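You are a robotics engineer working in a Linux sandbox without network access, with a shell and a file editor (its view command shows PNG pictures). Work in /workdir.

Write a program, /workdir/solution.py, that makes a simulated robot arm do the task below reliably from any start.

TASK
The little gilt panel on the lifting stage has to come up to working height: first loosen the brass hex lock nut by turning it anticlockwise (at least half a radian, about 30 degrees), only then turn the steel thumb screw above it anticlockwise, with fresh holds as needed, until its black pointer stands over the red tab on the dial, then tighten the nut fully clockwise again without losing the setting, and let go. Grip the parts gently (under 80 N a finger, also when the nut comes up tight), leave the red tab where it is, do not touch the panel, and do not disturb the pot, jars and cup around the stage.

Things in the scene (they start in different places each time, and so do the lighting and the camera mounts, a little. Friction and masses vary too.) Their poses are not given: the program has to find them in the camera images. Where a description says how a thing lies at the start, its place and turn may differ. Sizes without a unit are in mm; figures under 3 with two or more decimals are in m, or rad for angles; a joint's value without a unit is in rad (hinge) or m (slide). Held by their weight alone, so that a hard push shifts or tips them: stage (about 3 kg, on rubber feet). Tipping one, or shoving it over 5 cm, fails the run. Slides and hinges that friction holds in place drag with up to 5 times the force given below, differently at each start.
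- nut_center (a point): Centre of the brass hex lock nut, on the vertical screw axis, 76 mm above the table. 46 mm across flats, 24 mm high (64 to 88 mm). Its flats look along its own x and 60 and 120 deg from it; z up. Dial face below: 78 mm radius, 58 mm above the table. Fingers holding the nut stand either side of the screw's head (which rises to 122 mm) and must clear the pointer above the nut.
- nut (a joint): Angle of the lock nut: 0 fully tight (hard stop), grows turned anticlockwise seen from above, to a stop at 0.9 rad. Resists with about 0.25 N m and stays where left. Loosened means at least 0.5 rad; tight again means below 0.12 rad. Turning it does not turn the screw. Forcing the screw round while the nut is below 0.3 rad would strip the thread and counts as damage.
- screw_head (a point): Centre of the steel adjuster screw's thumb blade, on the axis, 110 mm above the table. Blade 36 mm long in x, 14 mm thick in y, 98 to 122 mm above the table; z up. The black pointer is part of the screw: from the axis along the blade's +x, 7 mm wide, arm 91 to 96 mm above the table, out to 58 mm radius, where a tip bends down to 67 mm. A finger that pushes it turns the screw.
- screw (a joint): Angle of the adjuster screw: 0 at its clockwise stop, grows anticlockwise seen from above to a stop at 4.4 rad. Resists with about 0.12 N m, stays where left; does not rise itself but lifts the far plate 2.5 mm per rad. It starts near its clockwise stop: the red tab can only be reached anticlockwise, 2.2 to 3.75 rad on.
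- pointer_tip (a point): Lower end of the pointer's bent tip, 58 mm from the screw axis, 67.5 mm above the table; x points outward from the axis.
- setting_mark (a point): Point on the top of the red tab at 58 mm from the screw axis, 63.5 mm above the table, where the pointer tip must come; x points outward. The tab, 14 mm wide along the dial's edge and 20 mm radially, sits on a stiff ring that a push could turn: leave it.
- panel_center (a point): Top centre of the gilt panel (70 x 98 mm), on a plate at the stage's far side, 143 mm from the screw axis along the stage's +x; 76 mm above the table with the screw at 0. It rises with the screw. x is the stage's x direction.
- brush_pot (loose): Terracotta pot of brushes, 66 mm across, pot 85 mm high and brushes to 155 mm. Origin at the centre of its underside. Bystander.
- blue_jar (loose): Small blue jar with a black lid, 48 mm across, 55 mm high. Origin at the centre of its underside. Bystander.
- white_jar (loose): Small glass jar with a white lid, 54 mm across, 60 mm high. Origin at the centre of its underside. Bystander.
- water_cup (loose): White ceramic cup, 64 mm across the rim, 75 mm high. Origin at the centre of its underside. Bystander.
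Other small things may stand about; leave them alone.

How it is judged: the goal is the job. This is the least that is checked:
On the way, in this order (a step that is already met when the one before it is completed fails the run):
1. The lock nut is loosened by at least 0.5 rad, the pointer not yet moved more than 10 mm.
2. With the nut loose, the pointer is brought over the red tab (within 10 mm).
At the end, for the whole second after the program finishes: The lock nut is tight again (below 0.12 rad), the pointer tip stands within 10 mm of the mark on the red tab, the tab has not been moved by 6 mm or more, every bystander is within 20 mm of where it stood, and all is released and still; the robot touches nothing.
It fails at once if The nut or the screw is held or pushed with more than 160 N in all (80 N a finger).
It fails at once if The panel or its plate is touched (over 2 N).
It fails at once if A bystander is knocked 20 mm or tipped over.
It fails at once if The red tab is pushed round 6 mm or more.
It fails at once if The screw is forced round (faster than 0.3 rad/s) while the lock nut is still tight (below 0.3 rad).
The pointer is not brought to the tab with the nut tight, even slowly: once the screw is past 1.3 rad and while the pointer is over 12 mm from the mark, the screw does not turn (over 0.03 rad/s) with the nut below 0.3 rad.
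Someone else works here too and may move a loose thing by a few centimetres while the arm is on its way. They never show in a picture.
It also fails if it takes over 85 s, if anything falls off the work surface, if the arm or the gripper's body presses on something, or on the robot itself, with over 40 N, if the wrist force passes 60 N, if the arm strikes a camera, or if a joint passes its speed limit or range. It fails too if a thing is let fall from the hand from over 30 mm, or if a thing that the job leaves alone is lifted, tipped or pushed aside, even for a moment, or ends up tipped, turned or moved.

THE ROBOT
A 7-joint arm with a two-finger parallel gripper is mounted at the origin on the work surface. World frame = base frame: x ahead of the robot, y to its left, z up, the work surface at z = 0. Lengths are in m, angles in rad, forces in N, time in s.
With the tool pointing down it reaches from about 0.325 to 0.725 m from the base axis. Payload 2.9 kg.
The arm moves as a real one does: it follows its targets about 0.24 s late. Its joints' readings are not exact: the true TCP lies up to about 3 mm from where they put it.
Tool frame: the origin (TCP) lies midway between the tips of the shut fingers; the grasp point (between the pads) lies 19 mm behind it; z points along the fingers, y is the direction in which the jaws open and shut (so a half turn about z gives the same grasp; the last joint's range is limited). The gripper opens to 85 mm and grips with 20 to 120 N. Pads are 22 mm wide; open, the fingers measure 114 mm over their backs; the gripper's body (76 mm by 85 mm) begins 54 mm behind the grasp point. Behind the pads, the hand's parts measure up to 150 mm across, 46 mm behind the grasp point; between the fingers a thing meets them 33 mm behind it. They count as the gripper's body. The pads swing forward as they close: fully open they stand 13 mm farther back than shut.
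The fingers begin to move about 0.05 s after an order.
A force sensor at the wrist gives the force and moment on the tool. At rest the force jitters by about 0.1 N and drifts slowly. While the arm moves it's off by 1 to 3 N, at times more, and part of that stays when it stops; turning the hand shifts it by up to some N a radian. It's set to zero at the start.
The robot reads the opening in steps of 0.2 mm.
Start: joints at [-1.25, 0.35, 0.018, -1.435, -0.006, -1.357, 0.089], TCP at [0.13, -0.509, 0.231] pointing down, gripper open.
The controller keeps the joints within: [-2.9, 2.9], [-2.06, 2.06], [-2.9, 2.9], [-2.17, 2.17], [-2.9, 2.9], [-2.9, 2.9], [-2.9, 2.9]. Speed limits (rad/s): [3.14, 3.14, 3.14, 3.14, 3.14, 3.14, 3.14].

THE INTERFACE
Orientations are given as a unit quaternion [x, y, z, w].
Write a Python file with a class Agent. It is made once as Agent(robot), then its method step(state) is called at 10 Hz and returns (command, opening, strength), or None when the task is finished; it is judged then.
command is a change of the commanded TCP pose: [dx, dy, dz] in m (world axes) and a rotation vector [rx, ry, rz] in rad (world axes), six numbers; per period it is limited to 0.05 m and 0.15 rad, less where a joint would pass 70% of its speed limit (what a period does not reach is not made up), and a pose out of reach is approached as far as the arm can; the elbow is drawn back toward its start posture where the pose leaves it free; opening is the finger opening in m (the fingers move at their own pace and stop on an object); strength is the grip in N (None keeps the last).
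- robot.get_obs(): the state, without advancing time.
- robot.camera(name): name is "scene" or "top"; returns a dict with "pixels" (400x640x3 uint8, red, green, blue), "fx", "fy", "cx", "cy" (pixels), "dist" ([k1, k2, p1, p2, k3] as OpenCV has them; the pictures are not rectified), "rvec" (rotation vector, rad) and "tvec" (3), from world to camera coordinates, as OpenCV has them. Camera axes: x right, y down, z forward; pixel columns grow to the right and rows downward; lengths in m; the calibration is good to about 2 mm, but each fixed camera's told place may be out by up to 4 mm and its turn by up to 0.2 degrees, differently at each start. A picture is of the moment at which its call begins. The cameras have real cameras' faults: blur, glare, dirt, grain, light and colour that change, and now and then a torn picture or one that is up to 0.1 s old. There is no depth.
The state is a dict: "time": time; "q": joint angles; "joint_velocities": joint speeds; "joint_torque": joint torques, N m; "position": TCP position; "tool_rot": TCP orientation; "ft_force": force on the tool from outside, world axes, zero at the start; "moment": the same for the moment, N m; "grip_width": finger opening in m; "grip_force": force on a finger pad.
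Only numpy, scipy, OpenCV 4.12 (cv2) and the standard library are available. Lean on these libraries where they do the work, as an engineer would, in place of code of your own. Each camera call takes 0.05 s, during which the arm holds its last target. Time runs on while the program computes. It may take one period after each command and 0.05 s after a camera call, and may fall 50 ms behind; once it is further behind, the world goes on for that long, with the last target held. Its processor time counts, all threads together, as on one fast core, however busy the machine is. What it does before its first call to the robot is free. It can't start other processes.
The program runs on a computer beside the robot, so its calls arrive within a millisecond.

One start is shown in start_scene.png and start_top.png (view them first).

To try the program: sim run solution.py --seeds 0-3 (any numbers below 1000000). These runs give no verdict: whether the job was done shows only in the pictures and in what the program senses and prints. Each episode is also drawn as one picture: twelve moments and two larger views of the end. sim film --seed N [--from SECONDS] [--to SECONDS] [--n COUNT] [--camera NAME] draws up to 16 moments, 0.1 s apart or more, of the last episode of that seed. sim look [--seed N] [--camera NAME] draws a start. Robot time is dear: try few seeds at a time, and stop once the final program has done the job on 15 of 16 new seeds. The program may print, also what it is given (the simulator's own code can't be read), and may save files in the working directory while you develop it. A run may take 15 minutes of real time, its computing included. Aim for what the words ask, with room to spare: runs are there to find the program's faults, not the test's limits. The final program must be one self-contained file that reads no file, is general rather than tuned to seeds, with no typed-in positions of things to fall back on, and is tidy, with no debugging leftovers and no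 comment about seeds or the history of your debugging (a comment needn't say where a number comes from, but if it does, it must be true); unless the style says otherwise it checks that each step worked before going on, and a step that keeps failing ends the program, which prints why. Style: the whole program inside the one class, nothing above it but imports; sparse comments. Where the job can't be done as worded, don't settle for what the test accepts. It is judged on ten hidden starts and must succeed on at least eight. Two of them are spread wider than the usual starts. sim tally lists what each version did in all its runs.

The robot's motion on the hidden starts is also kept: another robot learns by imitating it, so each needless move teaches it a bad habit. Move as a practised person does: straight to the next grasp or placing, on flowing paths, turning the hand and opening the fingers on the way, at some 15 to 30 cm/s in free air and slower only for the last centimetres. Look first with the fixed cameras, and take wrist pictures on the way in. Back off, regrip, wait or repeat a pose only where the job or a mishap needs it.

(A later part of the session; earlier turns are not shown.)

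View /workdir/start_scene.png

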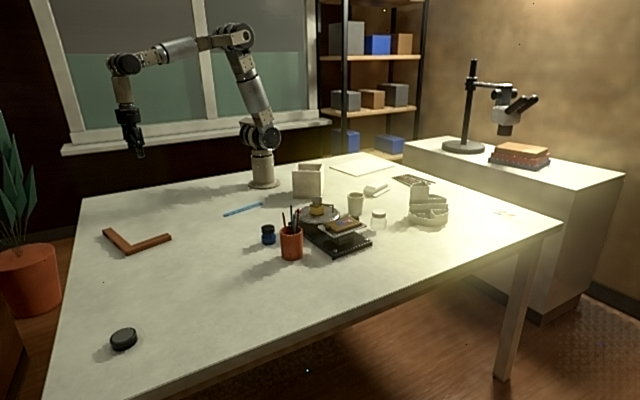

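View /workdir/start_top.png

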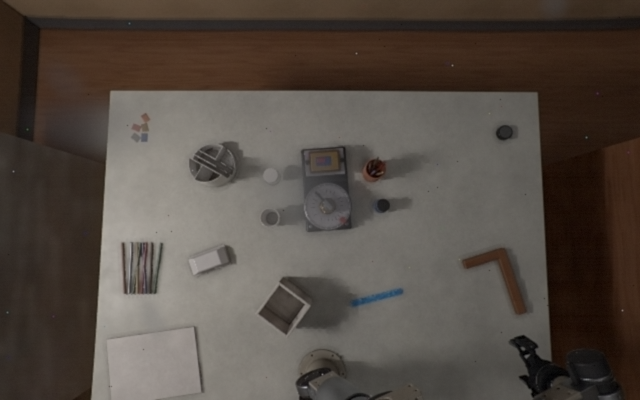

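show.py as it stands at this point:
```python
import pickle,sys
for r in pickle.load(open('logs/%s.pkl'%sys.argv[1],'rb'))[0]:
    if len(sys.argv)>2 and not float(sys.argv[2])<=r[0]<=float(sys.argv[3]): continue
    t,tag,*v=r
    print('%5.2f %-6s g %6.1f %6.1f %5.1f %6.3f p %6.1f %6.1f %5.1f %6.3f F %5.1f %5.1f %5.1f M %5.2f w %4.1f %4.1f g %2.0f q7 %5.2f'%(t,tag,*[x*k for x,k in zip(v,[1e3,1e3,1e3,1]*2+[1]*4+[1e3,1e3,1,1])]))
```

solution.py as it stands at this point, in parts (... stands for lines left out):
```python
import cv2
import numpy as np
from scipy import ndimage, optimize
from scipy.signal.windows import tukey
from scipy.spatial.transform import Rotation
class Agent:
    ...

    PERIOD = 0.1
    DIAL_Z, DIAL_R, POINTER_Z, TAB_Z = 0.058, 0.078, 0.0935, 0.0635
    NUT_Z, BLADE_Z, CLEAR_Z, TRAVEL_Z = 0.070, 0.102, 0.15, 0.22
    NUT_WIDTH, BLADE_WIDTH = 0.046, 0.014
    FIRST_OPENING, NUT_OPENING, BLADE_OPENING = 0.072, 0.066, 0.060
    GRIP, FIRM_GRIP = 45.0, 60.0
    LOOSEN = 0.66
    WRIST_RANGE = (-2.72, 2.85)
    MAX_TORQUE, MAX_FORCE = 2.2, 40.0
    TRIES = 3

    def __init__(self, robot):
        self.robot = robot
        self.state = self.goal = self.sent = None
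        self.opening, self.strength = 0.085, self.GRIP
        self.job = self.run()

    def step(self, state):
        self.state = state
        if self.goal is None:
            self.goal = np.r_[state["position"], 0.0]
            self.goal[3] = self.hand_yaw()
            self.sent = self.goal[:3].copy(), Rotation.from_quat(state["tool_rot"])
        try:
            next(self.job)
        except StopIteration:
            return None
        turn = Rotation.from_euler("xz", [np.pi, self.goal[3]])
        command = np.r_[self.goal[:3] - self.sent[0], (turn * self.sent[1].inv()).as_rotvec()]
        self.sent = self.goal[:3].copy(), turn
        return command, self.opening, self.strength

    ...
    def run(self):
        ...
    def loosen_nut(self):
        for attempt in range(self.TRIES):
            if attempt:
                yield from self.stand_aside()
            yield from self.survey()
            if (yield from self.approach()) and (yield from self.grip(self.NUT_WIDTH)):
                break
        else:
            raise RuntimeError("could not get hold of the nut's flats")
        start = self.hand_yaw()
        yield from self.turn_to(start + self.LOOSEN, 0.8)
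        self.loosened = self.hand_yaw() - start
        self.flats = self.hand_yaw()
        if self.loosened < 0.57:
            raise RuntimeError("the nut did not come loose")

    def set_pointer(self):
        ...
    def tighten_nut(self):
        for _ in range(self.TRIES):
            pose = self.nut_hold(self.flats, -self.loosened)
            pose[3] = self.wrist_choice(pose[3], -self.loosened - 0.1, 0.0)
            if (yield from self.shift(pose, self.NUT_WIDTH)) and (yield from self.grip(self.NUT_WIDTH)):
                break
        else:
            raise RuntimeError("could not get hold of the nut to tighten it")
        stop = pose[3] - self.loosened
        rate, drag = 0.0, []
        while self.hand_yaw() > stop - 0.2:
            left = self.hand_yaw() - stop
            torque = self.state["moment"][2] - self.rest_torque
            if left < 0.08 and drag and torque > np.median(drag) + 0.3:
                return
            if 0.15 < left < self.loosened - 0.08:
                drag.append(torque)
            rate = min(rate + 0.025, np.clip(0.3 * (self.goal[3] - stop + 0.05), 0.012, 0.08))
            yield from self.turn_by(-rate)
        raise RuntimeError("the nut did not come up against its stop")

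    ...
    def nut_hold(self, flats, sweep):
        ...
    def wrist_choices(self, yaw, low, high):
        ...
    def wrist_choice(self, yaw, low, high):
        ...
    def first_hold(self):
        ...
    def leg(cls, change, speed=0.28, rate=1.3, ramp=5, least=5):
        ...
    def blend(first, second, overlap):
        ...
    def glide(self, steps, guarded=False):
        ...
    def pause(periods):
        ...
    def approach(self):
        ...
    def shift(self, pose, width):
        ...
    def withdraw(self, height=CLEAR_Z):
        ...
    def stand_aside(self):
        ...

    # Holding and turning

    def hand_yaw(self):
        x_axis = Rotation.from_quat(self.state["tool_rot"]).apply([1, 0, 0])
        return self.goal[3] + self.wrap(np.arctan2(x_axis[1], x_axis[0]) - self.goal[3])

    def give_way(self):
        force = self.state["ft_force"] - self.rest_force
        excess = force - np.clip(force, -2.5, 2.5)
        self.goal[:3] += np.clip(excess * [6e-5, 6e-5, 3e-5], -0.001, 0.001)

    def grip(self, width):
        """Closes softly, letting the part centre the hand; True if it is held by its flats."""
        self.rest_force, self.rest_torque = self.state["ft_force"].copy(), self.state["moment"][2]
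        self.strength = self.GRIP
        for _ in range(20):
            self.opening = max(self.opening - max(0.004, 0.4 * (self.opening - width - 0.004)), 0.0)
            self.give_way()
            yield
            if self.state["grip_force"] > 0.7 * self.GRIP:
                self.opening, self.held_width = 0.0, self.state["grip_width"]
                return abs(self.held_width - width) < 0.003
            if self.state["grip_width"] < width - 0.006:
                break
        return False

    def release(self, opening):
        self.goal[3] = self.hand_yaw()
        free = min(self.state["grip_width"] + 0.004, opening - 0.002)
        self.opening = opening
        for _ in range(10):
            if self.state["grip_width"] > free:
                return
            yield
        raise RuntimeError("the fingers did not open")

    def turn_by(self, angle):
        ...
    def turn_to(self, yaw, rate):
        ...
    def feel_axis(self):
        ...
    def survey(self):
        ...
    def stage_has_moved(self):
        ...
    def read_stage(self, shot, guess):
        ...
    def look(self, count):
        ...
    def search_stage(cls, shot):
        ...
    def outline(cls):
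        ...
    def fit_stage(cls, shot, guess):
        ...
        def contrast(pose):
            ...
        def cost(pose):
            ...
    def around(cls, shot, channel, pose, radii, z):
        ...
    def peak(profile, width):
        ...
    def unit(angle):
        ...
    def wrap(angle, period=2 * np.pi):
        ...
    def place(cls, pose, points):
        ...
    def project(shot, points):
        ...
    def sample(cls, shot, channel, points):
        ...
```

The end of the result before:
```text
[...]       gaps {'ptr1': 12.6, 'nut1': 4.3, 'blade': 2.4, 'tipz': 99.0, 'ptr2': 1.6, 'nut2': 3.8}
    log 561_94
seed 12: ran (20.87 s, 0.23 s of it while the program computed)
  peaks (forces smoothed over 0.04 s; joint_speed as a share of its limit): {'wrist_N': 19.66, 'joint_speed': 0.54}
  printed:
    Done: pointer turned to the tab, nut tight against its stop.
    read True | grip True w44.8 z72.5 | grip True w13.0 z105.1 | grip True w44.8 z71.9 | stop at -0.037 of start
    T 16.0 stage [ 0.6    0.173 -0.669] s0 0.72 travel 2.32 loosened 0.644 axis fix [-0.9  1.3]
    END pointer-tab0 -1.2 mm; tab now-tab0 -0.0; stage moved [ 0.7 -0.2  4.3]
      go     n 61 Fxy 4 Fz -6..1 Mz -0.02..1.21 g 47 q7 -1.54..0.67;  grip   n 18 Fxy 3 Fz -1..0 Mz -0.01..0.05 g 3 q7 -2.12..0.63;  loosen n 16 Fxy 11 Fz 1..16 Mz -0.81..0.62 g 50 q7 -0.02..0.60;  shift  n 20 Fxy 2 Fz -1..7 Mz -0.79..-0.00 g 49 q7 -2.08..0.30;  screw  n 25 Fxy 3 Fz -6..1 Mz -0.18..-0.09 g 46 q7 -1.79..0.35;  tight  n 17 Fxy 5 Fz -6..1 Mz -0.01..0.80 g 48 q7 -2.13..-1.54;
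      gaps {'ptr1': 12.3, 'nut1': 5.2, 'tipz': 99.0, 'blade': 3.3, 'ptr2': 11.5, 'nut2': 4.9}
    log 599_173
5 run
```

```bash
cd /workdir; python3 show.py 539_66 4.2 7.6; python3 show.py 539_66 16 21.3; echo; python3 show.py 561_94 4.5 7;python3 show.py 561_94 12.3 16; echo; python3 show.py 458_-201 17 19.2
```

```text
 4.22 go     g  538.2   68.4  79.0 -1.023 p  540.4   62.1 123.7 -1.038 F   0.7  -0.0   0.4 M -0.01 w 72.0 72.0 g  0 q7  1.35
 4.32 go     g  538.2   68.4  73.4 -1.023 p  540.4   62.1 110.4 -1.038 F  -0.3  -0.5   0.5 M  0.00 w 72.0 72.0 g  0 q7  1.35
 4.42 go     g  538.2   68.4  70.7 -1.023 p  539.7   63.5  98.2 -1.035 F   0.6   0.3  -0.1 M -0.01 w 72.0 72.0 g  0 q7  1.35
 4.52 go     g  538.2   68.4  70.0 -1.023 p  539.0   65.3  88.4 -1.030 F  -0.5   0.2  -0.2 M -0.00 w 72.0 72.0 g  0 q7  1.35
 4.62 go     g  538.2   68.4  70.0 -1.023 p  538.6   66.2  81.6 -1.025 F   0.2   0.3  -0.4 M -0.00 w 72.0 72.0 g  0 q7  1.34
 4.72 go     g  538.2   68.4  70.0 -1.023 p  538.2   67.3  77.4 -1.024 F  -0.2   0.1  -0.1 M -0.00 w 72.0 72.0 g  0 q7  1.34
 4.82 grip   g  538.2   68.4  70.0 -1.023 p  537.9   68.3  75.1 -1.023 F  -0.2   0.0  -0.6 M  0.00 w 63.2 72.0 g  0 q7  1.34
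 4.92 grip   g  538.2   68.4  70.0 -1.023 p  537.4   69.1  73.8 -1.022 F  -0.2  -0.0  -0.5 M  0.01 w 57.9 66.2 g  0 q7  1.33
 5.02 grip   g  538.2   68.4  70.0 -1.023 p  536.6   70.3  72.8 -1.020 F  -0.1   0.1  -0.3 M  0.00 w 53.9 58.4 g  0 q7  1.33
 5.12 grip   g  538.2   68.4  70.0 -1.023 p  535.8   71.8  72.0 -1.017 F   0.3   0.2  -0.0 M  0.00 w 49.9 54.1 g  0 q7  1.33
 5.22 grip   g  538.2   68.4  70.0 -1.023 p  535.7   72.5  71.7 -1.011 F   2.5   0.1   0.1 M  0.01 w 45.9 50.2 g  0 q7  1.32
 5.32 grip   g  538.4   68.4  70.0 -1.023 p  537.3   73.4  72.4 -1.006 F   5.8   0.8  -3.0 M -0.01 w 41.9 46.3 g  3 q7  1.31
 5.42 loosen g  538.2   69.2  70.0 -1.013 p  537.4   73.5  72.7 -1.011 F   2.5   2.4   1.4 M  0.00 w  0.0 44.8 g 48 q7  1.31
 5.52 loosen g  538.1   69.8  70.0 -0.979 p  537.4   73.5  72.7 -1.011 F   0.7   4.1   2.3 M  0.00 w  0.0 44.8 g 48 q7  1.31
 5.62 loosen g  537.8   70.4  70.0 -0.920 p  537.4   73.5  72.7 -1.011 F   0.5   5.4   2.4 M -0.01 w  0.0 44.8 g 48 q7  1.31
 5.72 loosen g  537.6   70.8  70.0 -0.850 p  537.4   73.5  72.7 -1.009 F   0.8   5.2   2.4 M -0.25 w  0.0 44.8 g 48 q7  1.30
 5.82 loosen g  537.4   71.1  70.1 -0.781 p  537.3   73.4  72.7 -0.990 F   0.5   4.6   3.5 M -0.99 w  0.0 44.8 g 48 q7  1.28
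 5.92 loosen g  537.2   71.3  70.2 -0.712 p  537.2   73.3  72.7 -0.945 F  -1.2   4.2   4.2 M -1.00 w  0.0 44.8 g 48 q7  1.24
 6.02 loosen g  536.9   71.4  70.2 -0.643 p  536.9   73.2  72.7 -0.891 F  -1.0   2.3   4.6 M -1.00 w  0.0 44.8 g 48 q7  1.18
 6.12 loosen g  536.6   71.4  70.3 -0.573 p  536.7   73.0  72.7 -0.828 F  -3.3   1.6   5.0 M -1.02 w  0.0 44.8 g 48 q7  1.12
 6.22 loosen g  536.2   71.3  70.7 -0.504 p  536.4   72.7  72.6 -0.762 F  -6.0   1.0  13.7 M -1.03 w  0.0 44.8 g 49 q7  1.06
 6.32 loosen g  535.8   71.2  71.0 -0.435 p  536.2   72.5  72.6 -0.694 F  -6.2   1.2  13.4 M -1.02 w  0.0 44.8 g 49 q7  1.00
 6.42 loosen g  535.6   71.1  71.3 -0.376 p  535.9   72.2  72.6 -0.626 F  -3.8   0.9  11.6 M -1.02 w  0.0 44.8 g 49 q7  0.93
 6.52 loosen g  535.6   71.1  71.6 -0.341 p  535.7   71.8  72.6 -0.557 F  -2.0   0.9   9.3 M -1.01 w  0.0 44.8 g 49 q7  0.86
 6.62 loosen g  535.5   71.1  71.7 -0.331 p  535.5   71.5  72.6 -0.493 F  -0.9   1.6   7.5 M -1.00 w  0.0 44.8 g 49 q7  0.80
 6.72 loosen g  535.5   71.1  71.9 -0.331 p  535.3   71.2  72.6 -0.439 F  -1.4   1.1   7.7 M -0.99 w  0.0 44.8 g 49 q7  0.75
 6.82 loosen g  535.5   71.1  72.0 -0.331 p  535.2   71.0  72.7 -0.402 F  -1.2   0.9   6.2 M -0.99 w  0.0 44.8 g 49 q7  0.71
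 6.92 loosen g  535.4   71.1  72.1 -0.331 p  535.2   70.9  72.7 -0.379 F  -1.5   1.4   6.1 M -0.98 w  0.0 44.8 g 49 q7  0.69
 7.02 shift  g  535.4   71.1  72.1 -0.365 p  535.2   70.8  72.7 -0.365 F  -1.2   1.4   5.2 M -0.98 w 66.0 44.8 g 48 q7  0.67
 7.12 shift  g  535.9   70.9  74.0 -0.359 p  534.6   70.1  72.2 -0.336 F  -0.6  -0.3  -1.4 M  0.01 w 66.0 50.6 g  0 q7  0.64
 7.22 shift  g  537.1   70.3  79.6 -0.343 p  533.4   69.4  72.2 -0.344 F  -0.7  -0.5  -0.8 M  0.02 w 66.0 64.9 g  0 q7  0.65
 7.32 shift  g  538.8   69.5  87.1 -0.322 p  532.8   69.6  72.5 -0.351 F  -0.6  -0.5  -0.3 M  0.02 w 66.0 66.0 g  0 q7  0.65
 7.42 shift  g  540.1   68.9  94.5 -0.306 p  533.4   70.3  75.1 -0.350 F  -0.6  -0.7  -0.1 M  0.02 w 66.0 66.0 g  0 q7  0.65
 7.52 shift  g  540.5   68.7 100.1 -0.301 p  535.2   70.6  80.8 -0.340 F  -0.3  -0.1  -0.1 M  0.02 w 66.0 66.0 g  0 q7  0.63
16.02 screw  g  539.6   69.0 101.4 -0.033 p  539.3   68.9 104.1 -0.104 F   1.2  -0.4  -3.8 M -0.11 w  0.0 12.8 g 46 q7  0.29
16.12 shift  g  539.6   69.0 101.4 -0.070 p  539.3   68.9 104.1 -0.070 F   1.6  -0.4  -3.9 M -0.11 w 66.0 12.8 g 46 q7  0.26
16.22 shift  g  539.7   69.1 101.4 -0.043 p  538.3   68.4 104.3 -0.049 F  -0.4  -1.0  -0.4 M  0.02 w 66.0 18.8 g  0 q7  0.25
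16.32 shift  g  540.1   69.3 101.4  0.038 p  538.5   68.5 104.9 -0.050 F  -0.0  -0.8  -0.1 M  0.03 w 66.0 33.7 g  0 q7  0.25
16.42 shift  g  540.6   69.5 101.4  0.145 p  538.7   69.1 104.8 -0.048 F   0.1  -1.0   0.2 M  0.02 w 66.0 48.5 g  0 q7  0.25
16.52 shift  g  541.1   69.8  99.9  0.253 p  538.7   69.8 104.5 -0.017 F  -0.2  -0.8   0.0 M  0.03 w 66.0 63.2 g  0 q7  0.22
16.62 shift  g  541.6   70.1  95.2  0.360 p  538.9   70.4 104.4  0.044 F  -0.1  -0.7  -0.3 M  0.02 w 66.0 66.0 g  0 q7  0.17
16.72 shift  g  542.1   70.3  88.9  0.468 p  539.3   70.9 103.9  0.128 F  -0.1  -0.7   0.2 M  0.04 w 66.0 66.0 g  0 q7  0.09
16.82 shift  g  542.6   70.6  82.6  0.575 p  539.8   71.1 102.0  0.225 F  -0.9  -1.0   0.7 M  0.04 w 66.0 66.0 g  0 q7  0.00
16.92 shift  g  543.0   70.8  76.3  0.656 p  540.5   71.3  99.1  0.329 F  -0.1  -1.6  -0.0 M  0.03 w 66.0 66.0 g  0 q7 -0.09
17.02 shift  g  543.1   70.9  71.6  0.683 p  541.5   71.5  96.0  0.435 F   0.2  -0.3   1.2 M  0.05 w 66.0 66.0 g  0 q7 -0.19
17.12 shift  g  543.1   70.9  70.0  0.683 p  542.5   71.8  92.1  0.534 F   0.3  -1.4  -0.1 M  0.05 w 66.0 66.0 g  0 q7 -0.28
17.22 shift  g  543.1   70.9  70.0  0.683 p  542.8   72.0  86.9  0.608 F   0.7  -1.3  -0.5 M  0.05 w 66.0 66.0 g  0 q7 -0.35
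17.32 shift  g  543.1   70.9  70.0  0.683 p  543.0   72.1  82.7  0.652 F  -0.6  -1.5   0.8 M  0.04 w 66.0 66.0 g  0 q7 -0.39
17.42 grip   g  543.1   70.9  70.0  0.683 p  543.1   72.1  79.5  0.672 F  -0.3  -1.1   0.4 M  0.05 w 59.6 66.0 g  0 q7 -0.41
17.52 grip   g  543.1   70.9  70.0  0.683 p  542.9   72.2  76.7  0.681 F   0.0  -1.3   0.1 M  0.04 w 55.6 60.6 g  0 q7 -0.42
17.62 grip   g  543.1   70.9  70.0  0.683 p  542.9   72.0  74.9  0.685 F  -0.4  -1.1  -0.2 M  0.04 w 51.6 55.8 g  0 q7 -0.42
17.72 grip   g  543.1   70.9  70.0  0.683 p  542.7   70.7  73.8  0.686 F  -0.0  -1.3  -0.3 M  0.05 w 47.6 51.9 g  0 q7 -0.43
17.82 grip   g  543.1   70.9  70.0  0.683 p  542.2   70.2  73.0  0.685 F  -0.3  -1.2  -0.3 M  0.05 w 43.6 47.8 g  0 q7 -0.43
17.92 tight  g  543.0   70.7  70.1  0.658 p  542.1   70.0  73.0  0.685 F   0.1  -1.1   5.4 M  0.15 w  0.0 44.8 g 48 q7 -0.43
18.02 tight  g  542.9   70.5  70.2  0.608 p  542.1   70.0  73.0  0.685 F   0.4  -1.4   5.9 M  0.21 w  0.0 44.8 g 48 q7 -0.43
18.12 tight  g  542.9   70.2  70.3  0.533 p  542.0   70.0  73.0  0.683 F   0.4  -1.4   8.5 M  0.55 w  0.0 44.8 g 48 q7 -0.43
18.22 tight  g  542.9   70.1  70.5  0.453 p  542.0   70.0  73.0  0.672 F  -0.2  -1.8   6.7 M  1.06 w  0.0 44.8 g 48 q7 -0.42
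18.32 tight  g  542.8   69.9  70.6  0.373 p  542.1   70.0  73.0  0.628 F  -0.2  -1.0   6.6 M  1.05 w  0.0 44.8 g 48 q7 -0.38
18.42 tight  g  542.8   69.7  70.7  0.293 p  542.2   69.9  73.0  0.567 F   0.8  -1.2   6.4 M  1.06 w  0.0 44.8 g 48 q7 -0.33
18.52 tight  g  542.8   69.6  70.7  0.213 p  542.2   69.7  73.0  0.497 F   0.9  -2.0   5.4 M  1.06 w  0.0 44.8 g 48 q7 -0.26
18.62 tight  g  542.7   69.4  70.8  0.145 p  542.3   69.6  73.0  0.422 F   0.1  -1.0   6.2 M  1.06 w  0.0 44.8 g 48 q7 -0.20
18.72 tight  g  542.7   69.4  70.9  0.097 p  542.4   69.5  73.0  0.344 F   0.3  -1.3   5.4 M  1.05 w  0.0 44.8 g 48 q7 -0.13
18.82 tight  g  542.7   69.3  71.0  0.064 p  542.5   69.3  73.0  0.270 F   0.3  -0.9   5.0 M  1.05 w  0.0 44.8 g 48 q7 -0.06
18.92 tight  g  542.7   69.2  71.0  0.041 p  542.5   69.2  73.0  0.205 F  -0.0  -1.0   4.4 M  1.05 w  0.0 44.8 g 48 q7 -0.00
19.02 tight  g  542.6   69.2  71.1  0.024 p  542.5   69.1  73.0  0.152 F   0.2  -0.8   4.0 M  1.04 w  0.0 44.8 g 48 q7  0.05
19.12 tight  g  542.6   69.1  71.1  0.012 p  542.5   69.0  73.0  0.112 F   0.5  -1.2   3.3 M  1.04 w  0.0 44.8 g 48 q7  0.08
19.22 tight  g  542.6   69.1  71.1  0.000 p  542.5   69.0  73.0  0.077 F   2.2  -1.7   1.4 M  1.04 w  0.0 44.8 g 47 q7  0.11
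19.32 tight  g  542.7   69.0  71.1 -0.012 p  542.5   68.9  73.1  0.050 F   3.1  -2.2  -1.1 M  1.04 w  0.0 44.8 g 47 q7  0.14
19.42 tight  g  542.8   69.0  71.1 -0.024 p  542.5   68.9  73.1  0.028 F   4.2  -2.5  -2.9 M  1.03 w  0.0 44.8 g 47 q7  0.16
19.52 tight  g  542.9   68.9  71.0 -0.036 p  542.5   68.8  73.1  0.011 F   4.9  -2.0  -4.9 M  1.04 w  0.0 44.8 g 47 q7  0.17
19.62 tight  g  543.0   68.9  70.9 -0.048 p  542.5   68.8  73.1 -0.001 F   4.7  -1.7  -4.4 M  1.11 w  0.0 44.8 g 47 q7  0.18
19.72 tight  g  542.9   68.9  70.8 -0.060 p  542.1   69.3  73.1 -0.013 F   3.7  -1.6  -4.0 M  1.16 w  0.0 44.8 g 47 q7  0.20
19.82 tight  g  542.8   69.1  70.8 -0.072 p  541.7   70.0  73.1 -0.025 F   3.3  -0.8  -4.3 M  1.31 w  0.0 44.8 g 47 q7  0.21
19.92 tight  g  542.6   69.3  70.7 -0.084 p  541.4   70.6  73.1 -0.039 F   2.4  -0.4  -4.5 M  1.26 w  0.0 44.8 g 47 q7  0.22
20.02 tight  g  542.4   69.5  70.6 -0.096 p  541.3   71.1  73.1 -0.054 F   2.2  -0.2  -4.3 M  1.26 w  0.0 44.8 g 47 q7  0.24
20.12 tight  g  542.2   69.8  70.6 -0.108 p  541.2   71.5  73.1 -0.067 F   1.7   0.2  -4.2 M  1.32 w  0.0 44.8 g 47 q7  0.25
20.22 tight  g  542.1   70.1  70.5 -0.120 p  541.1   71.8  73.1 -0.080 F   2.0   0.7  -4.0 M  1.33 w  0.0 44.8 g 47 q7  0.26
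20.32 tight  g  541.9   70.4  70.5 -0.132 p  541.0   72.0  73.1 -0.093 F   2.0   0.7  -3.9 M  1.34 w  0.0 44.8 g 47 q7  0.27
20.42 tight  g  541.8   70.6  70.4 -0.144 p  541.0   72.2  73.1 -0.105 F   1.6   1.1  -4.4 M  1.32 w  0.0 44.8 g 47 q7  0.29
20.52 tight  g  541.6   70.9  70.3 -0.156 p  541.0   72.3  73.1 -0.117 F   1.8   1.8  -4.9 M  1.27 w  0.0 44.8 g 47 q7  0.30
20.62 tight  g  541.6   71.1  70.2 -0.168 p  541.0   72.3  73.2 -0.128 F   1.8   1.8  -6.0 M  1.26 w  0.0 44.8 g 47 q7  0.31
20.72 tight  g  541.5   71.3  70.1 -0.180 p  540.9   72.2  73.2 -0.141 F   1.5   1.5  -6.7 M  1.20 w  0.0 44.8 g 47 q7  0.32
20.82 tight  g  541.4   71.4  69.9 -0.192 p  541.0   72.1  73.2 -0.153 F   0.7   1.4  -7.3 M  1.17 w  0.0 44.8 g 47 q7  0.34
20.92 tight  g  541.4   71.4  69.9 -0.165 p  541.2   72.1  73.2 -0.165 F   0.6   1.4  -7.2 M  1.15 w 66.0 44.8 g 47 q7  0.35
21.02 tight  g  541.4   71.4  71.9 -0.165 p  541.0   71.2  73.6 -0.198 F  -0.6  -0.3   0.7 M  0.03 w 66.0 50.6 g  0 q7  0.38
21.12 tight  g  541.4   71.4  78.6 -0.165 p  541.1   68.4  73.5 -0.195 F  -0.2  -0.1  -0.0 M  0.02 w 66.0 64.9 g  0 q7  0.38
21.22 tight  g  541.4   71.4  89.9 -0.165 p  541.0   66.7  73.2 -0.188 F  -0.0  -0.9   0.1 M  0.01 w 66.0 66.0 g  0 q7  0.37

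 4.53 go     g  559.8   95.3  70.7 -0.189 p  560.9   95.4  98.0 -0.190 F   0.1   0.4  -0.2 M  0.00 w 72.0 72.0 g  0 q7  0.57
 4.62 go     g  559.8   95.3  70.0 -0.189 p  560.5   94.9  88.3 -0.188 F  -0.6   0.4  -0.1 M -0.00 w 72.0 72.0 g  0 q7  0.57
 4.72 go     g  559.8   95.3  70.0 -0.189 p  560.0   95.2  81.5 -0.188 F  -0.1   0.2  -0.6 M  0.00 w 72.0 72.0 g  0 q7  0.57
 4.83 go     g  559.8   95.3  70.0 -0.189 p  559.6   95.5  77.3 -0.189 F   0.3   0.3  -0.2 M  0.00 w 72.0 72.0 g  0 q7  0.56
 4.92 grip   g  559.8   95.3  70.0 -0.189 p  559.4   95.6  75.0 -0.189 F   0.5   0.2  -0.0 M -0.00 w 63.2 72.0 g  0 q7  0.56
 5.03 grip   g  559.8   95.3  70.0 -0.189 p  558.9   95.6  73.7 -0.189 F   0.3  -0.2   0.0 M -0.00 w 57.9 66.2 g  0 q7  0.56
 5.12 grip   g  559.8   95.3  70.0 -0.189 p  558.1   95.5  72.6 -0.189 F   0.1   0.4   0.4 M -0.00 w 53.9 58.4 g  0 q7  0.55
 5.22 grip   g  559.8   95.3  70.0 -0.189 p  557.3   95.7  71.9 -0.187 F   1.0   1.7   0.6 M  0.01 w 49.9 54.1 g  1 q7  0.55
 5.33 grip   g  559.8   95.3  70.0 -0.189 p  557.1   98.3  71.6 -0.177 F   0.1   0.7   0.4 M -0.01 w 45.9 50.2 g  0 q7  0.54
 5.42 grip   g  559.8   95.4  70.0 -0.189 p  557.2   99.6  71.8 -0.178 F  -0.7   4.5   0.8 M  0.05 w 41.9 46.1 g  2 q7  0.53
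 5.53 loosen g  559.5   96.1  70.0 -0.179 p  557.3   99.7  72.1 -0.179 F  -1.4   4.0   2.4 M  0.17 w  0.0 44.6 g 49 q7  0.53
 5.62 loosen g  559.2   96.7  70.0 -0.145 p  557.3   99.7  72.2 -0.180 F  -2.0   5.2   0.5 M  0.25 w  0.0 44.6 g 48 q7  0.53
 5.72 loosen g  559.0   97.1  70.0 -0.086 p  557.3   99.7  72.2 -0.178 F  -1.5   4.8   0.1 M  0.05 w  0.0 44.6 g 48 q7  0.53
 5.83 loosen g  558.8   97.4  70.0 -0.017 p  557.3   99.7  72.2 -0.177 F  -1.2   4.3  -0.2 M -0.07 w  0.0 44.6 g 48 q7  0.52
 5.92 loosen g  558.7   97.6  70.0  0.052 p  557.2   99.5  72.2 -0.157 F  -1.1   4.8   0.5 M -0.97 w  0.0 44.6 g 48 q7  0.50
 6.03 loosen g  558.5   97.7  70.0  0.121 p  557.2   99.1  72.2 -0.113 F  -1.4   3.8   0.1 M -0.97 w  0.0 44.6 g 48 q7  0.46
 6.12 loosen g  558.4   97.6  70.0  0.190 p  557.1   98.7  72.2 -0.059 F  -0.8   1.8   1.3 M -0.99 w  0.0 44.6 g 49 q7  0.40
 6.22 loosen g  557.9   97.5  70.0  0.259 p  557.2   98.1  72.1  0.003 F  -7.2   0.5   4.0 M -1.01 w  0.0 44.6 g 49 q7  0.34
 6.33 loosen g  557.4   97.2  70.3  0.328 p  557.3   97.5  72.0  0.068 F  -9.5   0.3  10.6 M -1.01 w  0.0 44.6 g 50 q7  0.28
 6.42 loosen g  557.0   96.8  70.6  0.397 p  557.3   96.9  72.0  0.135 F  -9.7   1.0  13.2 M -1.00 w  0.0 44.6 g 50 q7  0.21
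 6.53 loosen g  556.9   96.4  70.9  0.456 p  557.4   96.3  72.0  0.203 F  -7.1   1.4  11.0 M -0.99 w  0.0 44.6 g 50 q7  0.15
 6.62 loosen g  556.9   96.0  71.0  0.491 p  557.5   95.6  72.1  0.271 F  -3.1   2.2   7.6 M -0.99 w  0.0 44.6 g 49 q7  0.08
 6.72 loosen g  557.1   95.8  71.1  0.501 p  557.6   95.0  72.1  0.336 F  -1.1   2.1   6.3 M -0.99 w  0.0 44.6 g 49 q7  0.02
 6.83 loosen g  557.2   95.6  71.2  0.501 p  557.8   94.6  72.1  0.389 F  -0.3   2.6   5.0 M -0.99 w  0.0 44.6 g 49 q7 -0.03
 6.92 loosen g  557.3   95.4  71.3  0.501 p  558.0   94.2  72.1  0.427 F   0.5   1.3   4.9 M -0.99 w  0.0 44.6 g 49 q7 -0.07
12.32 shift  g  566.5   98.2  76.9  2.551 p  567.6   97.4 103.0  2.565 F  -0.0   0.5   0.2 M -0.01 w 66.0 66.0 g  0 q7 -2.18
12.43 shift  g  566.5   98.2  71.7  2.551 p  569.4   98.3  98.5  2.559 F   0.1   0.6   1.0 M -0.01 w 66.0 66.0 g  0 q7 -2.18
12.53 shift  g  566.5   98.2  70.0  2.551 p  568.8   98.8  91.3  2.556 F  -1.0  -0.1   0.6 M -0.01 w 66.0 66.0 g  0 q7 -2.17
12.62 shift  g  566.5   98.2  70.0  2.551 p  567.5   98.8  84.1  2.553 F  -0.4   0.6  -0.1 M -0.00 w 66.0 66.0 g  0 q7 -2.17
12.72 shift  g  566.5   98.2  70.0  2.551 p  566.7   98.8  78.8  2.552 F  -0.3   0.5  -0.3 M -0.01 w 66.0 66.0 g  0 q7 -2.18
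12.82 grip   g  566.5   98.2  70.0  2.551 p  566.3   98.8  75.8  2.551 F  -0.1   1.0   0.1 M -0.01 w 59.6 66.0 g  0 q7 -2.18
12.93 grip   g  566.5   98.2  70.0  2.551 p  565.9   98.8  74.2  2.552 F  -0.4   0.8  -0.0 M -0.01 w 55.6 60.6 g  0 q7 -2.18
13.03 grip   g  566.5   98.2  70.0  2.551 p  565.2   98.7  73.0  2.552 F  -0.1   0.6   0.1 M -0.01 w 51.6 55.8 g  0 q7 -2.19
13.12 grip   g  566.5   98.2  70.0  2.551 p  564.3   98.5  72.1  2.552 F  -0.3   0.8   0.4 M -0.01 w 47.6 51.9 g  0 q7 -2.19
13.22 grip   g  566.5   98.2  70.0  2.551 p  564.2   98.8  71.5  2.557 F   1.6   0.5   0.2 M -0.00 w 43.6 47.8 g  0 q7 -2.20
13.32 tight  g  566.2   98.4  70.0  2.526 p  564.4   99.6  71.9  2.559 F   0.2   0.1   0.7 M  0.00 w  0.0 44.8 g 48 q7 -2.20
13.43 tight  g  566.0   98.6  70.0  2.476 p  564.5   99.6  71.9  2.559 F  -0.4   0.7  -0.7 M -0.00 w  0.0 44.8 g 48 q7 -2.21
13.53 tight  g  565.8   98.8  70.0  2.401 p  564.5   99.6  71.9  2.556 F  -0.4  -0.4  -1.9 M  0.54 w  0.0 44.8 g 48 q7 -2.21
13.62 tight  g  565.6   99.0  70.0  2.321 p  564.5   99.7  71.9  2.534 F  -0.2  -1.3  -3.8 M  1.00 w  0.0 44.8 g 48 q7 -2.19
13.72 tight  g  565.5   99.2  69.9  2.241 p  564.6   99.8  71.9  2.490 F  -0.1  -0.8  -3.8 M  1.00 w  0.0 44.8 g 48 q7 -2.15
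13.82 tight  g  565.5   99.3  69.9  2.161 p  564.7   99.9  71.9  2.430 F  -0.1  -0.7  -3.9 M  1.00 w  0.0 44.8 g 48 q7 -2.10
13.93 tight  g  565.4   99.5  69.8  2.081 p  564.8  100.0  71.9  2.360 F   0.8  -0.7  -4.2 M  1.01 w  0.0 44.8 g 48 q7 -2.04
14.03 tight  g  565.4   99.6  69.8  2.017 p  564.9  100.1  71.9  2.285 F   1.3  -0.2  -4.0 M  1.01 w  0.0 44.8 g 48 q7 -1.97
14.12 tight  g  565.4   99.8  69.7  1.971 p  565.1  100.2  71.9  2.208 F   1.6  -0.6  -4.6 M  1.00 w  0.0 44.8 g 48 q7 -1.91
14.22 tight  g  565.4   99.9  69.6  1.939 p  565.2  100.3  71.9  2.135 F   2.2  -0.5  -5.1 M  1.01 w  0.0 44.8 g 48 q7 -1.84
14.32 tight  g  565.5  100.0  69.5  1.917 p  565.4  100.3  71.9  2.072 F   2.3  -0.9  -5.3 M  1.01 w  0.0 44.8 g 48 q7 -1.78
14.43 tight  g  565.5  100.0  69.5  1.902 p  565.5  100.4  71.9  2.022 F   2.4  -0.6  -4.8 M  1.01 w  0.0 44.8 g 48 q7 -1.74
14.53 tight  g  565.5  100.1  69.4  1.890 p  565.6  100.4  71.9  1.983 F   2.8  -1.3  -4.3 M  1.01 w  0.0 44.8 g 48 q7 -1.70
14.62 tight  g  565.7  100.2  69.3  1.878 p  565.6  100.5  71.9  1.948 F   4.2  -0.2  -5.4 M  1.00 w  0.0 44.8 g 48 q7 -1.68
14.72 tight  g  565.8  100.2  69.2  1.866 p  565.7  100.5  71.9  1.922 F   4.7  -0.0  -6.6 M  1.01 w  0.0 44.8 g 47 q7 -1.65
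14.82 tight  g  566.0  100.3  69.0  1.854 p  565.7  100.5  71.9  1.903 F   5.0   0.1  -6.9 M  1.01 w  0.0 44.8 g 47 q7 -1.64
14.93 tight  g  566.1  100.3  68.9  1.842 p  565.7  100.5  71.9  1.890 F   4.6  -0.4  -6.1 M  1.16 w  0.0 44.8 g 47 q7 -1.63
15.03 tight  g  566.0  100.5  68.8  1.830 p  565.5  101.4  71.9  1.874 F   2.7  -0.5  -4.9 M  1.04 w  0.0 44.8 g 48 q7 -1.61
15.12 tight  g  566.0  100.7  68.8  1.818 p  565.4  102.1  71.9  1.864 F   2.5  -0.6  -4.2 M  1.18 w  0.0 44.8 g 48 q7 -1.60
15.22 tight  g  565.9  101.0  68.7  1.806 p  565.4  102.8  71.9  1.852 F   2.3   0.7  -4.2 M  1.26 w  0.0 44.8 g 48 q7 -1.59
15.32 tight  g  565.9  101.4  68.7  1.794 p  565.4  103.3  71.9  1.838 F   2.8   1.2  -3.8 M  1.28 w  0.0 44.8 g 48 q7 -1.58
15.43 go     g  565.9  101.4  68.7  1.824 p  565.4  103.7  71.9  1.824 F   2.8   1.6  -2.9 M  1.31 w 66.0 44.8 g 48 q7 -1.57
15.53 go     g  565.9  101.4  70.7  1.824 p  564.1  103.9  71.5  1.785 F   0.1   0.7  -0.8 M -0.00 w 66.0 50.8 g  0 q7 -1.53
15.62 go     g  565.9  101.4  77.5  1.824 p  563.5  101.8  71.6  1.791 F   0.4   0.8  -0.1 M -0.01 w 66.0 64.9 g  0 q7 -1.54
15.72 go     g  565.9  101.4  89.0  1.824 p  563.9  100.4  71.7  1.799 F   0.4   0.6   0.1 M -0.01 w 66.0 66.0 g  0 q7 -1.55
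15.82 go     g  565.9  101.4 102.6  1.824 p  564.0   99.2  72.5  1.806 F   0.1   0.7   0.0 M -0.01 w 66.0 66.0 g  0 q7 -1.55
15.93 go     g  565.9  101.4 116.1  1.824 p  563.8   98.9  77.4  1.811 F   0.2   0.3  -0.6 M -0.01 w 66.0 66.0 g  0 q7 -1.56

17.02 tight  g  458.5 -198.3  70.0  1.184 p  458.2 -198.5  73.0  1.214 F   3.1  -1.7   2.7 M  0.07 w  0.0 44.8 g 46 q7 -1.50
17.12 tight  g  458.6 -198.3  70.1  1.134 p  458.2 -198.5  73.0  1.214 F   3.2  -2.3   4.8 M  0.14 w  0.0 44.8 g 46 q7 -1.50
17.22 tight  g  458.6 -198.4  70.2  1.059 p  458.2 -198.5  73.0  1.212 F   2.8  -1.6   5.3 M  0.48 w  0.0 44.8 g 46 q7 -1.50
17.32 tight  g  458.5 -198.6  70.2  0.979 p  458.3 -198.4  73.0  1.203 F  -0.1  -6.8   3.2 M  1.01 w  0.0 44.8 g 46 q7 -1.48
17.42 tight  g  458.5 -198.6  70.3  0.899 p  458.2 -198.5  73.0  1.157 F   0.4  -2.7   5.1 M  1.01 w  0.0 44.8 g 46 q7 -1.45
17.52 tight  g  458.4 -198.6  70.4  0.819 p  458.2 -198.5  73.0  1.097 F  -0.1  -2.1   5.0 M  1.01 w  0.0 44.8 g 46 q7 -1.39
17.62 tight  g  458.3 -198.6  70.5  0.739 p  458.2 -198.5  73.0  1.027 F  -0.5  -1.9   6.0 M  1.01 w  0.0 44.8 g 46 q7 -1.33
17.72 tight  g  458.3 -198.6  70.6  0.673 p  458.1 -198.5  73.0  0.952 F   0.3  -2.1   6.4 M  1.02 w  0.0 44.8 g 46 q7 -1.26
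17.82 tight  g  458.2 -198.5  70.7  0.627 p  458.1 -198.5  73.0  0.874 F   0.2  -2.1   4.7 M  1.02 w  0.0 44.8 g 46 q7 -1.19
17.92 tight  g  458.2 -198.5  70.8  0.595 p  458.1 -198.5  73.0  0.801 F   0.4  -2.5   3.7 M  1.02 w  0.0 44.8 g 46 q7 -1.13
18.02 tight  g  458.2 -198.5  70.8  0.572 p  458.1 -198.4  73.0  0.737 F   0.7  -3.4   3.5 M  1.01 w  0.0 44.8 g 46 q7 -1.07
18.12 tight  g  458.2 -198.5  70.8  0.556 p  458.0 -198.4  73.0  0.685 F   0.9  -3.2   2.7 M  1.00 w  0.0 44.8 g 46 q7 -1.02
18.22 tight  g  458.1 -198.5  70.8  0.544 p  458.0 -198.4  73.0  0.646 F   1.7  -3.5   2.5 M  1.01 w  0.0 44.8 g 46 q7 -0.98
18.32 tight  g  458.2 -198.5  70.8  0.532 p  458.0 -198.4  73.1  0.611 F   2.5  -3.6   0.7 M  1.01 w  0.0 44.8 g 46 q7 -0.95
18.42 tight  g  458.2 -198.6  70.8  0.520 p  458.0 -198.4  73.1  0.582 F   2.8  -4.0  -1.8 M  1.00 w  0.0 44.8 g 46 q7 -0.93
18.52 tight  g  458.3 -198.6  70.8  0.508 p  458.0 -198.4  73.1  0.564 F   3.5  -3.9  -1.7 M  1.00 w  0.0 44.8 g 46 q7 -0.91
18.62 tight  g  458.4 -198.6  70.8  0.496 p  458.0 -198.4  73.1  0.551 F   3.4  -3.5  -2.3 M  1.14 w  0.0 44.8 g 46 q7 -0.90
18.72 tight  g  458.3 -198.5  70.8  0.484 p  457.7 -197.6  73.1  0.540 F   1.3  -3.4  -1.4 M  1.28 w  0.0 44.8 g 47 q7 -0.89
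18.82 go     g  458.3 -198.5  70.8  0.526 p  457.5 -196.4  73.1  0.526 F   0.7  -1.9  -1.0 M  1.42 w 66.0 44.8 g 47 q7 -0.88
18.92 go     g  458.3 -198.5  73.1  0.526 p  457.5 -194.2  72.6  0.479 F   0.1   1.3  -0.3 M  0.00 w 66.0 50.8 g  0 q7 -0.84
19.02 go     g  458.3 -198.5  81.1  0.526 p  456.0 -195.1  72.7  0.488 F  -0.4  -0.2  -0.2 M -0.00 w 66.0 64.9 g  0 q7 -0.85
19.12 go     g  458.3 -198.5  94.6  0.526 p  455.7 -196.6  72.7  0.500 F  -0.5  -0.2  -0.1 M  0.00 w 66.0 66.0 g  0 q7 -0.86
```

```bash
cd /workdir; python3 - <<'E'
s=open('solution.py').read()
def R(a,b):
    global s
    assert s.count(a)==1,a
    s=s.replace(a,b)
R("    LOOSEN = 0.66\n","    PRESS, ARM_STIFFNESS = 18.0, 4000.0\n    LOOSEN = 0.66\n")
R("        self.job = self.run()","        self.press = 0.0\n        self.job = self.run()")
R("""        start = self.hand_yaw()
""","""        start = self.hand_yaw()
        self.bear_down(self.PRESS)
""")
R("""        rate, drag = 0.0, []
""","""        rate, drag = 0.0, []
        self.bear_down(self.PRESS)
""")
R("if left < 0.08 and drag and torque > np.median(drag) + 0.3","if left < 0.05 and drag and torque > np.median(drag) + 0.1")
R("while self.hand_yaw() > stop - 0.2","while self.hand_yaw() > stop - 0.15")
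R("""    def give_way(self):
        force = self.state["ft_force"] - self.rest_force
""","""    def bear_down(self, force):
        \"\"\"A stiff nut would turn the whole stage on its feet unless the hand weighs on it.\"\"\"
        self.goal[2] -= (force - self.press) / self.ARM_STIFFNESS
        self.press = force

    def give_way(self):
        sunk = self.press and self.state["position"][2] < self.held_height - 0.002
        force = self.state["ft_force"] - self.rest_force - [0, 0, 0 if sunk else self.press]
""")
R("""self.opening, self.held_width = 0.0, self.state["grip_width"]
""","""self.opening, self.held_width = 0.0, self.state["grip_width"]
                self.held_height = self.state["position"][2]
""")
R("""        self.goal[3] = self.hand_yaw()
        free""","""        self.goal[3] = self.hand_yaw()
        self.bear_down(0.0)
        free""")
open('solution.py','w').write(s)
E
cat solution.py devtail.py > dev.py; sim run dev.py --seeds 5,11 | grep -v drawn;  python3 show.py 539_66 5.1 8;python3 show.py 539_66 17.7 21
```

```text
seed 5: ran (11.97 s, 0.23 s of it while the program computed)
  peaks (forces smoothed over 0.04 s; joint_speed as a share of its limit): {'wrist_N': 40.45, 'joint_speed': 0.44}
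  printed:
    Stopped: the part is jammed
    read True | grip True w44.8 z72.7
    T 7.3 stage [ 0.539  0.066 -0.5  ] s0 0.20 travel 3.39 loosened 0.000 axis fix [1.7 1.3]
    END pointer-tab0 167.9 mm; tab now-tab0 -0.1; stage moved [-0.  -0.1 -0. ]
      go     n 45 Fxy 2 Fz -1..2 Mz -0.01..0.01 g 0 q7 0.09..1.35;  grip   n  6 Fxy 6 Fz -3..0 Mz -0.01..0.01 g 3 q7 1.31..1.34;  loosen n 19 Fxy 15 Fz -3..38 Mz -1.07..0.01 g 52 q7 1.04..1.31;
      gaps {'ptr1': 10.7, 'nut1': 6.6}
    log 539_66
seed 11: ran (21.27 s, 0.23 s of it while the program computed)
  peaks (forces smoothed over 0.04 s; joint_speed as a share of its limit): {'wrist_N': 35.64, 'joint_speed': 0.41}
  printed:
    Done: pointer turned to the tab, nut tight against its stop.
    read True | grip True w44.6 z72.1 | grip True w13.0 z105.0 | grip True w44.8 z71.8 | stop at -0.027 of start
    T 16.5 stage [ 0.562  0.095 -0.713] s0 0.47 travel 2.83 loosened 0.642 axis fix [4.7 3.3]
    END pointer-tab0 -1.6 mm; tab now-tab0 -0.2; stage moved [ 0.5 -0.5  6.5]
      go     n 58 Fxy 8 Fz -2..21 Mz -0.01..1.34 g 51 q7 -1.62..0.58;  grip   n 18 Fxy 5 Fz -0..1 Mz -0.01..0.05 g 2 q7 -2.20..0.56;  loosen n 16 Fxy 14 Fz 2..33 Mz -1.01..0.25 g 52 q7 -0.09..0.53;  shift  n 23 Fxy 4 Fz -3..22 Mz -0.98..0.00 g 51 q7 -2.19..0.44;  screw  n 28 Fxy 10 Fz -1..14 Mz -0.17..-0.12 g 48 q7 -2.12..0.51;  tight  n 19 Fxy 9 Fz -0..23 Mz -0.09..0.99 g 51 q7 -2.21..-1.62;
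      gaps {'ptr1': 12.5, 'nut1': 5.3, 'blade': 3.4, 'tipz': 99.0, 'ptr2': 4.5, 'nut2': 3.5}
    log 561_94
2 run
 5.12 grip   g  538.2   68.4  70.0 -1.023 p  535.8   71.8  72.0 -1.017 F   0.3   0.2  -0.0 M  0.00 w 49.9 54.1 g  0 q7  1.33
 5.22 grip   g  538.2   68.4  70.0 -1.023 p  535.7   72.5  71.7 -1.011 F   2.5   0.1   0.1 M  0.01 w 45.9 50.2 g  0 q7  1.32
 5.32 grip   g  538.4   68.4  70.0 -1.023 p  537.3   73.4  72.4 -1.006 F   5.8   0.8  -3.0 M -0.01 w 41.9 46.3 g  3 q7  1.31
 5.42 loosen g  538.2   69.2  65.1 -1.013 p  537.4   73.5  72.7 -1.011 F   2.5   2.4   1.4 M  0.00 w  0.0 44.8 g 48 q7  1.31
 5.52 loosen g  538.1   69.8  64.8 -0.979 p  537.4   73.5  72.7 -1.011 F   0.5   4.3   3.6 M  0.00 w  0.0 44.8 g 48 q7  1.31
 5.62 loosen g  537.9   70.4  64.7 -0.920 p  537.4   73.5  72.5 -1.011 F  -1.6   5.7  13.0 M -0.01 w  0.0 44.8 g 49 q7  1.31
 5.72 loosen g  537.6   70.9  64.7 -0.850 p  537.4   73.5  72.5 -1.009 F  -1.8   5.8  18.7 M -0.32 w  0.0 44.8 g 50 q7  1.30
 5.82 loosen g  537.3   71.2  64.8 -0.781 p  537.4   73.4  72.4 -0.989 F  -3.7   5.3  22.5 M -1.01 w  0.0 44.8 g 50 q7  1.28
 5.92 loosen g  536.9   71.4  64.9 -0.712 p  537.2   73.3  72.4 -0.944 F  -6.2   4.5  23.5 M -1.03 w  0.0 44.8 g 50 q7  1.24
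 6.02 loosen g  536.2   71.4  65.1 -0.643 p  537.0   73.2  72.3 -0.890 F -10.9   2.3  28.3 M -1.05 w  0.0 44.8 g 51 q7  1.18
 6.12 loosen g  536.2   71.4  69.6 -0.827 p  536.8   73.0  72.2 -0.827 F -14.5   2.1  38.2 M -1.07 w 66.0 44.8 g 52 q7  1.13
 6.22 loosen g  536.2   71.4  71.6 -0.827 p  537.4   72.9  69.0 -0.742 F   1.3  -0.3  -2.7 M -0.00 w 66.0 50.6 g  0 q7  1.04
 6.32 loosen g  536.2   71.4  78.3 -0.827 p  536.7   70.9  68.6 -0.739 F  -1.8   2.0  -1.2 M  0.00 w 66.0 64.9 g  0 q7  1.04
 6.42 loosen g  536.2   71.4  89.7 -0.827 p  536.0   68.4  68.8 -0.762 F   0.5   0.1  -0.6 M  0.00 w 66.0 66.0 g  0 q7  1.05
 6.52 loosen g  536.2   71.4 103.1 -0.827 p  532.4   67.7  70.7 -0.779 F  -0.1  -0.7  -1.4 M  0.00 w 66.0 66.0 g  0 q7  1.07
 6.62 loosen g  536.2   71.4 116.5 -0.827 p  533.4   69.8  78.4 -0.785 F   0.3   0.4  -0.9 M  0.00 w 66.0 66.0 g  0 q7  1.07
 6.72 loosen g  536.2   71.4 129.9 -0.827 p  534.4   71.2  89.4 -0.788 F  -0.6  -0.3   0.7 M  0.01 w 66.0 66.0 g  0 q7  1.07
 6.82 loosen g  536.2   71.4 141.3 -0.827 p  535.0   72.0 101.9 -0.791 F  -0.3  -0.2  -0.4 M  0.01 w 66.0 66.0 g  0 q7  1.07
 6.92 loosen g  536.2   71.4 148.0 -0.827 p  535.4   72.2 114.9 -0.791 F  -0.2  -0.2  -0.5 M  0.00 w 66.0 66.0 g  0 q7  1.07
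 7.02 loosen g  536.2   71.4 150.0 -0.827 p  535.7   72.2 127.5 -0.792 F   0.5  -0.3  -0.2 M  0.00 w 66.0 66.0 g  0 q7  1.06
 7.12 loosen g  536.2   71.4 150.0 -0.827 p  535.8   72.2 138.0 -0.792 F  -0.7  -0.9   0.2 M  0.01 w 66.0 66.0 g  0 q7  1.06
 7.22 loosen g  536.2   71.4 150.0 -0.827 p  535.7   72.1 145.2 -0.792 F  -0.2  -0.4   0.4 M  0.01 w 66.0 66.0 g  0 q7  1.06
```

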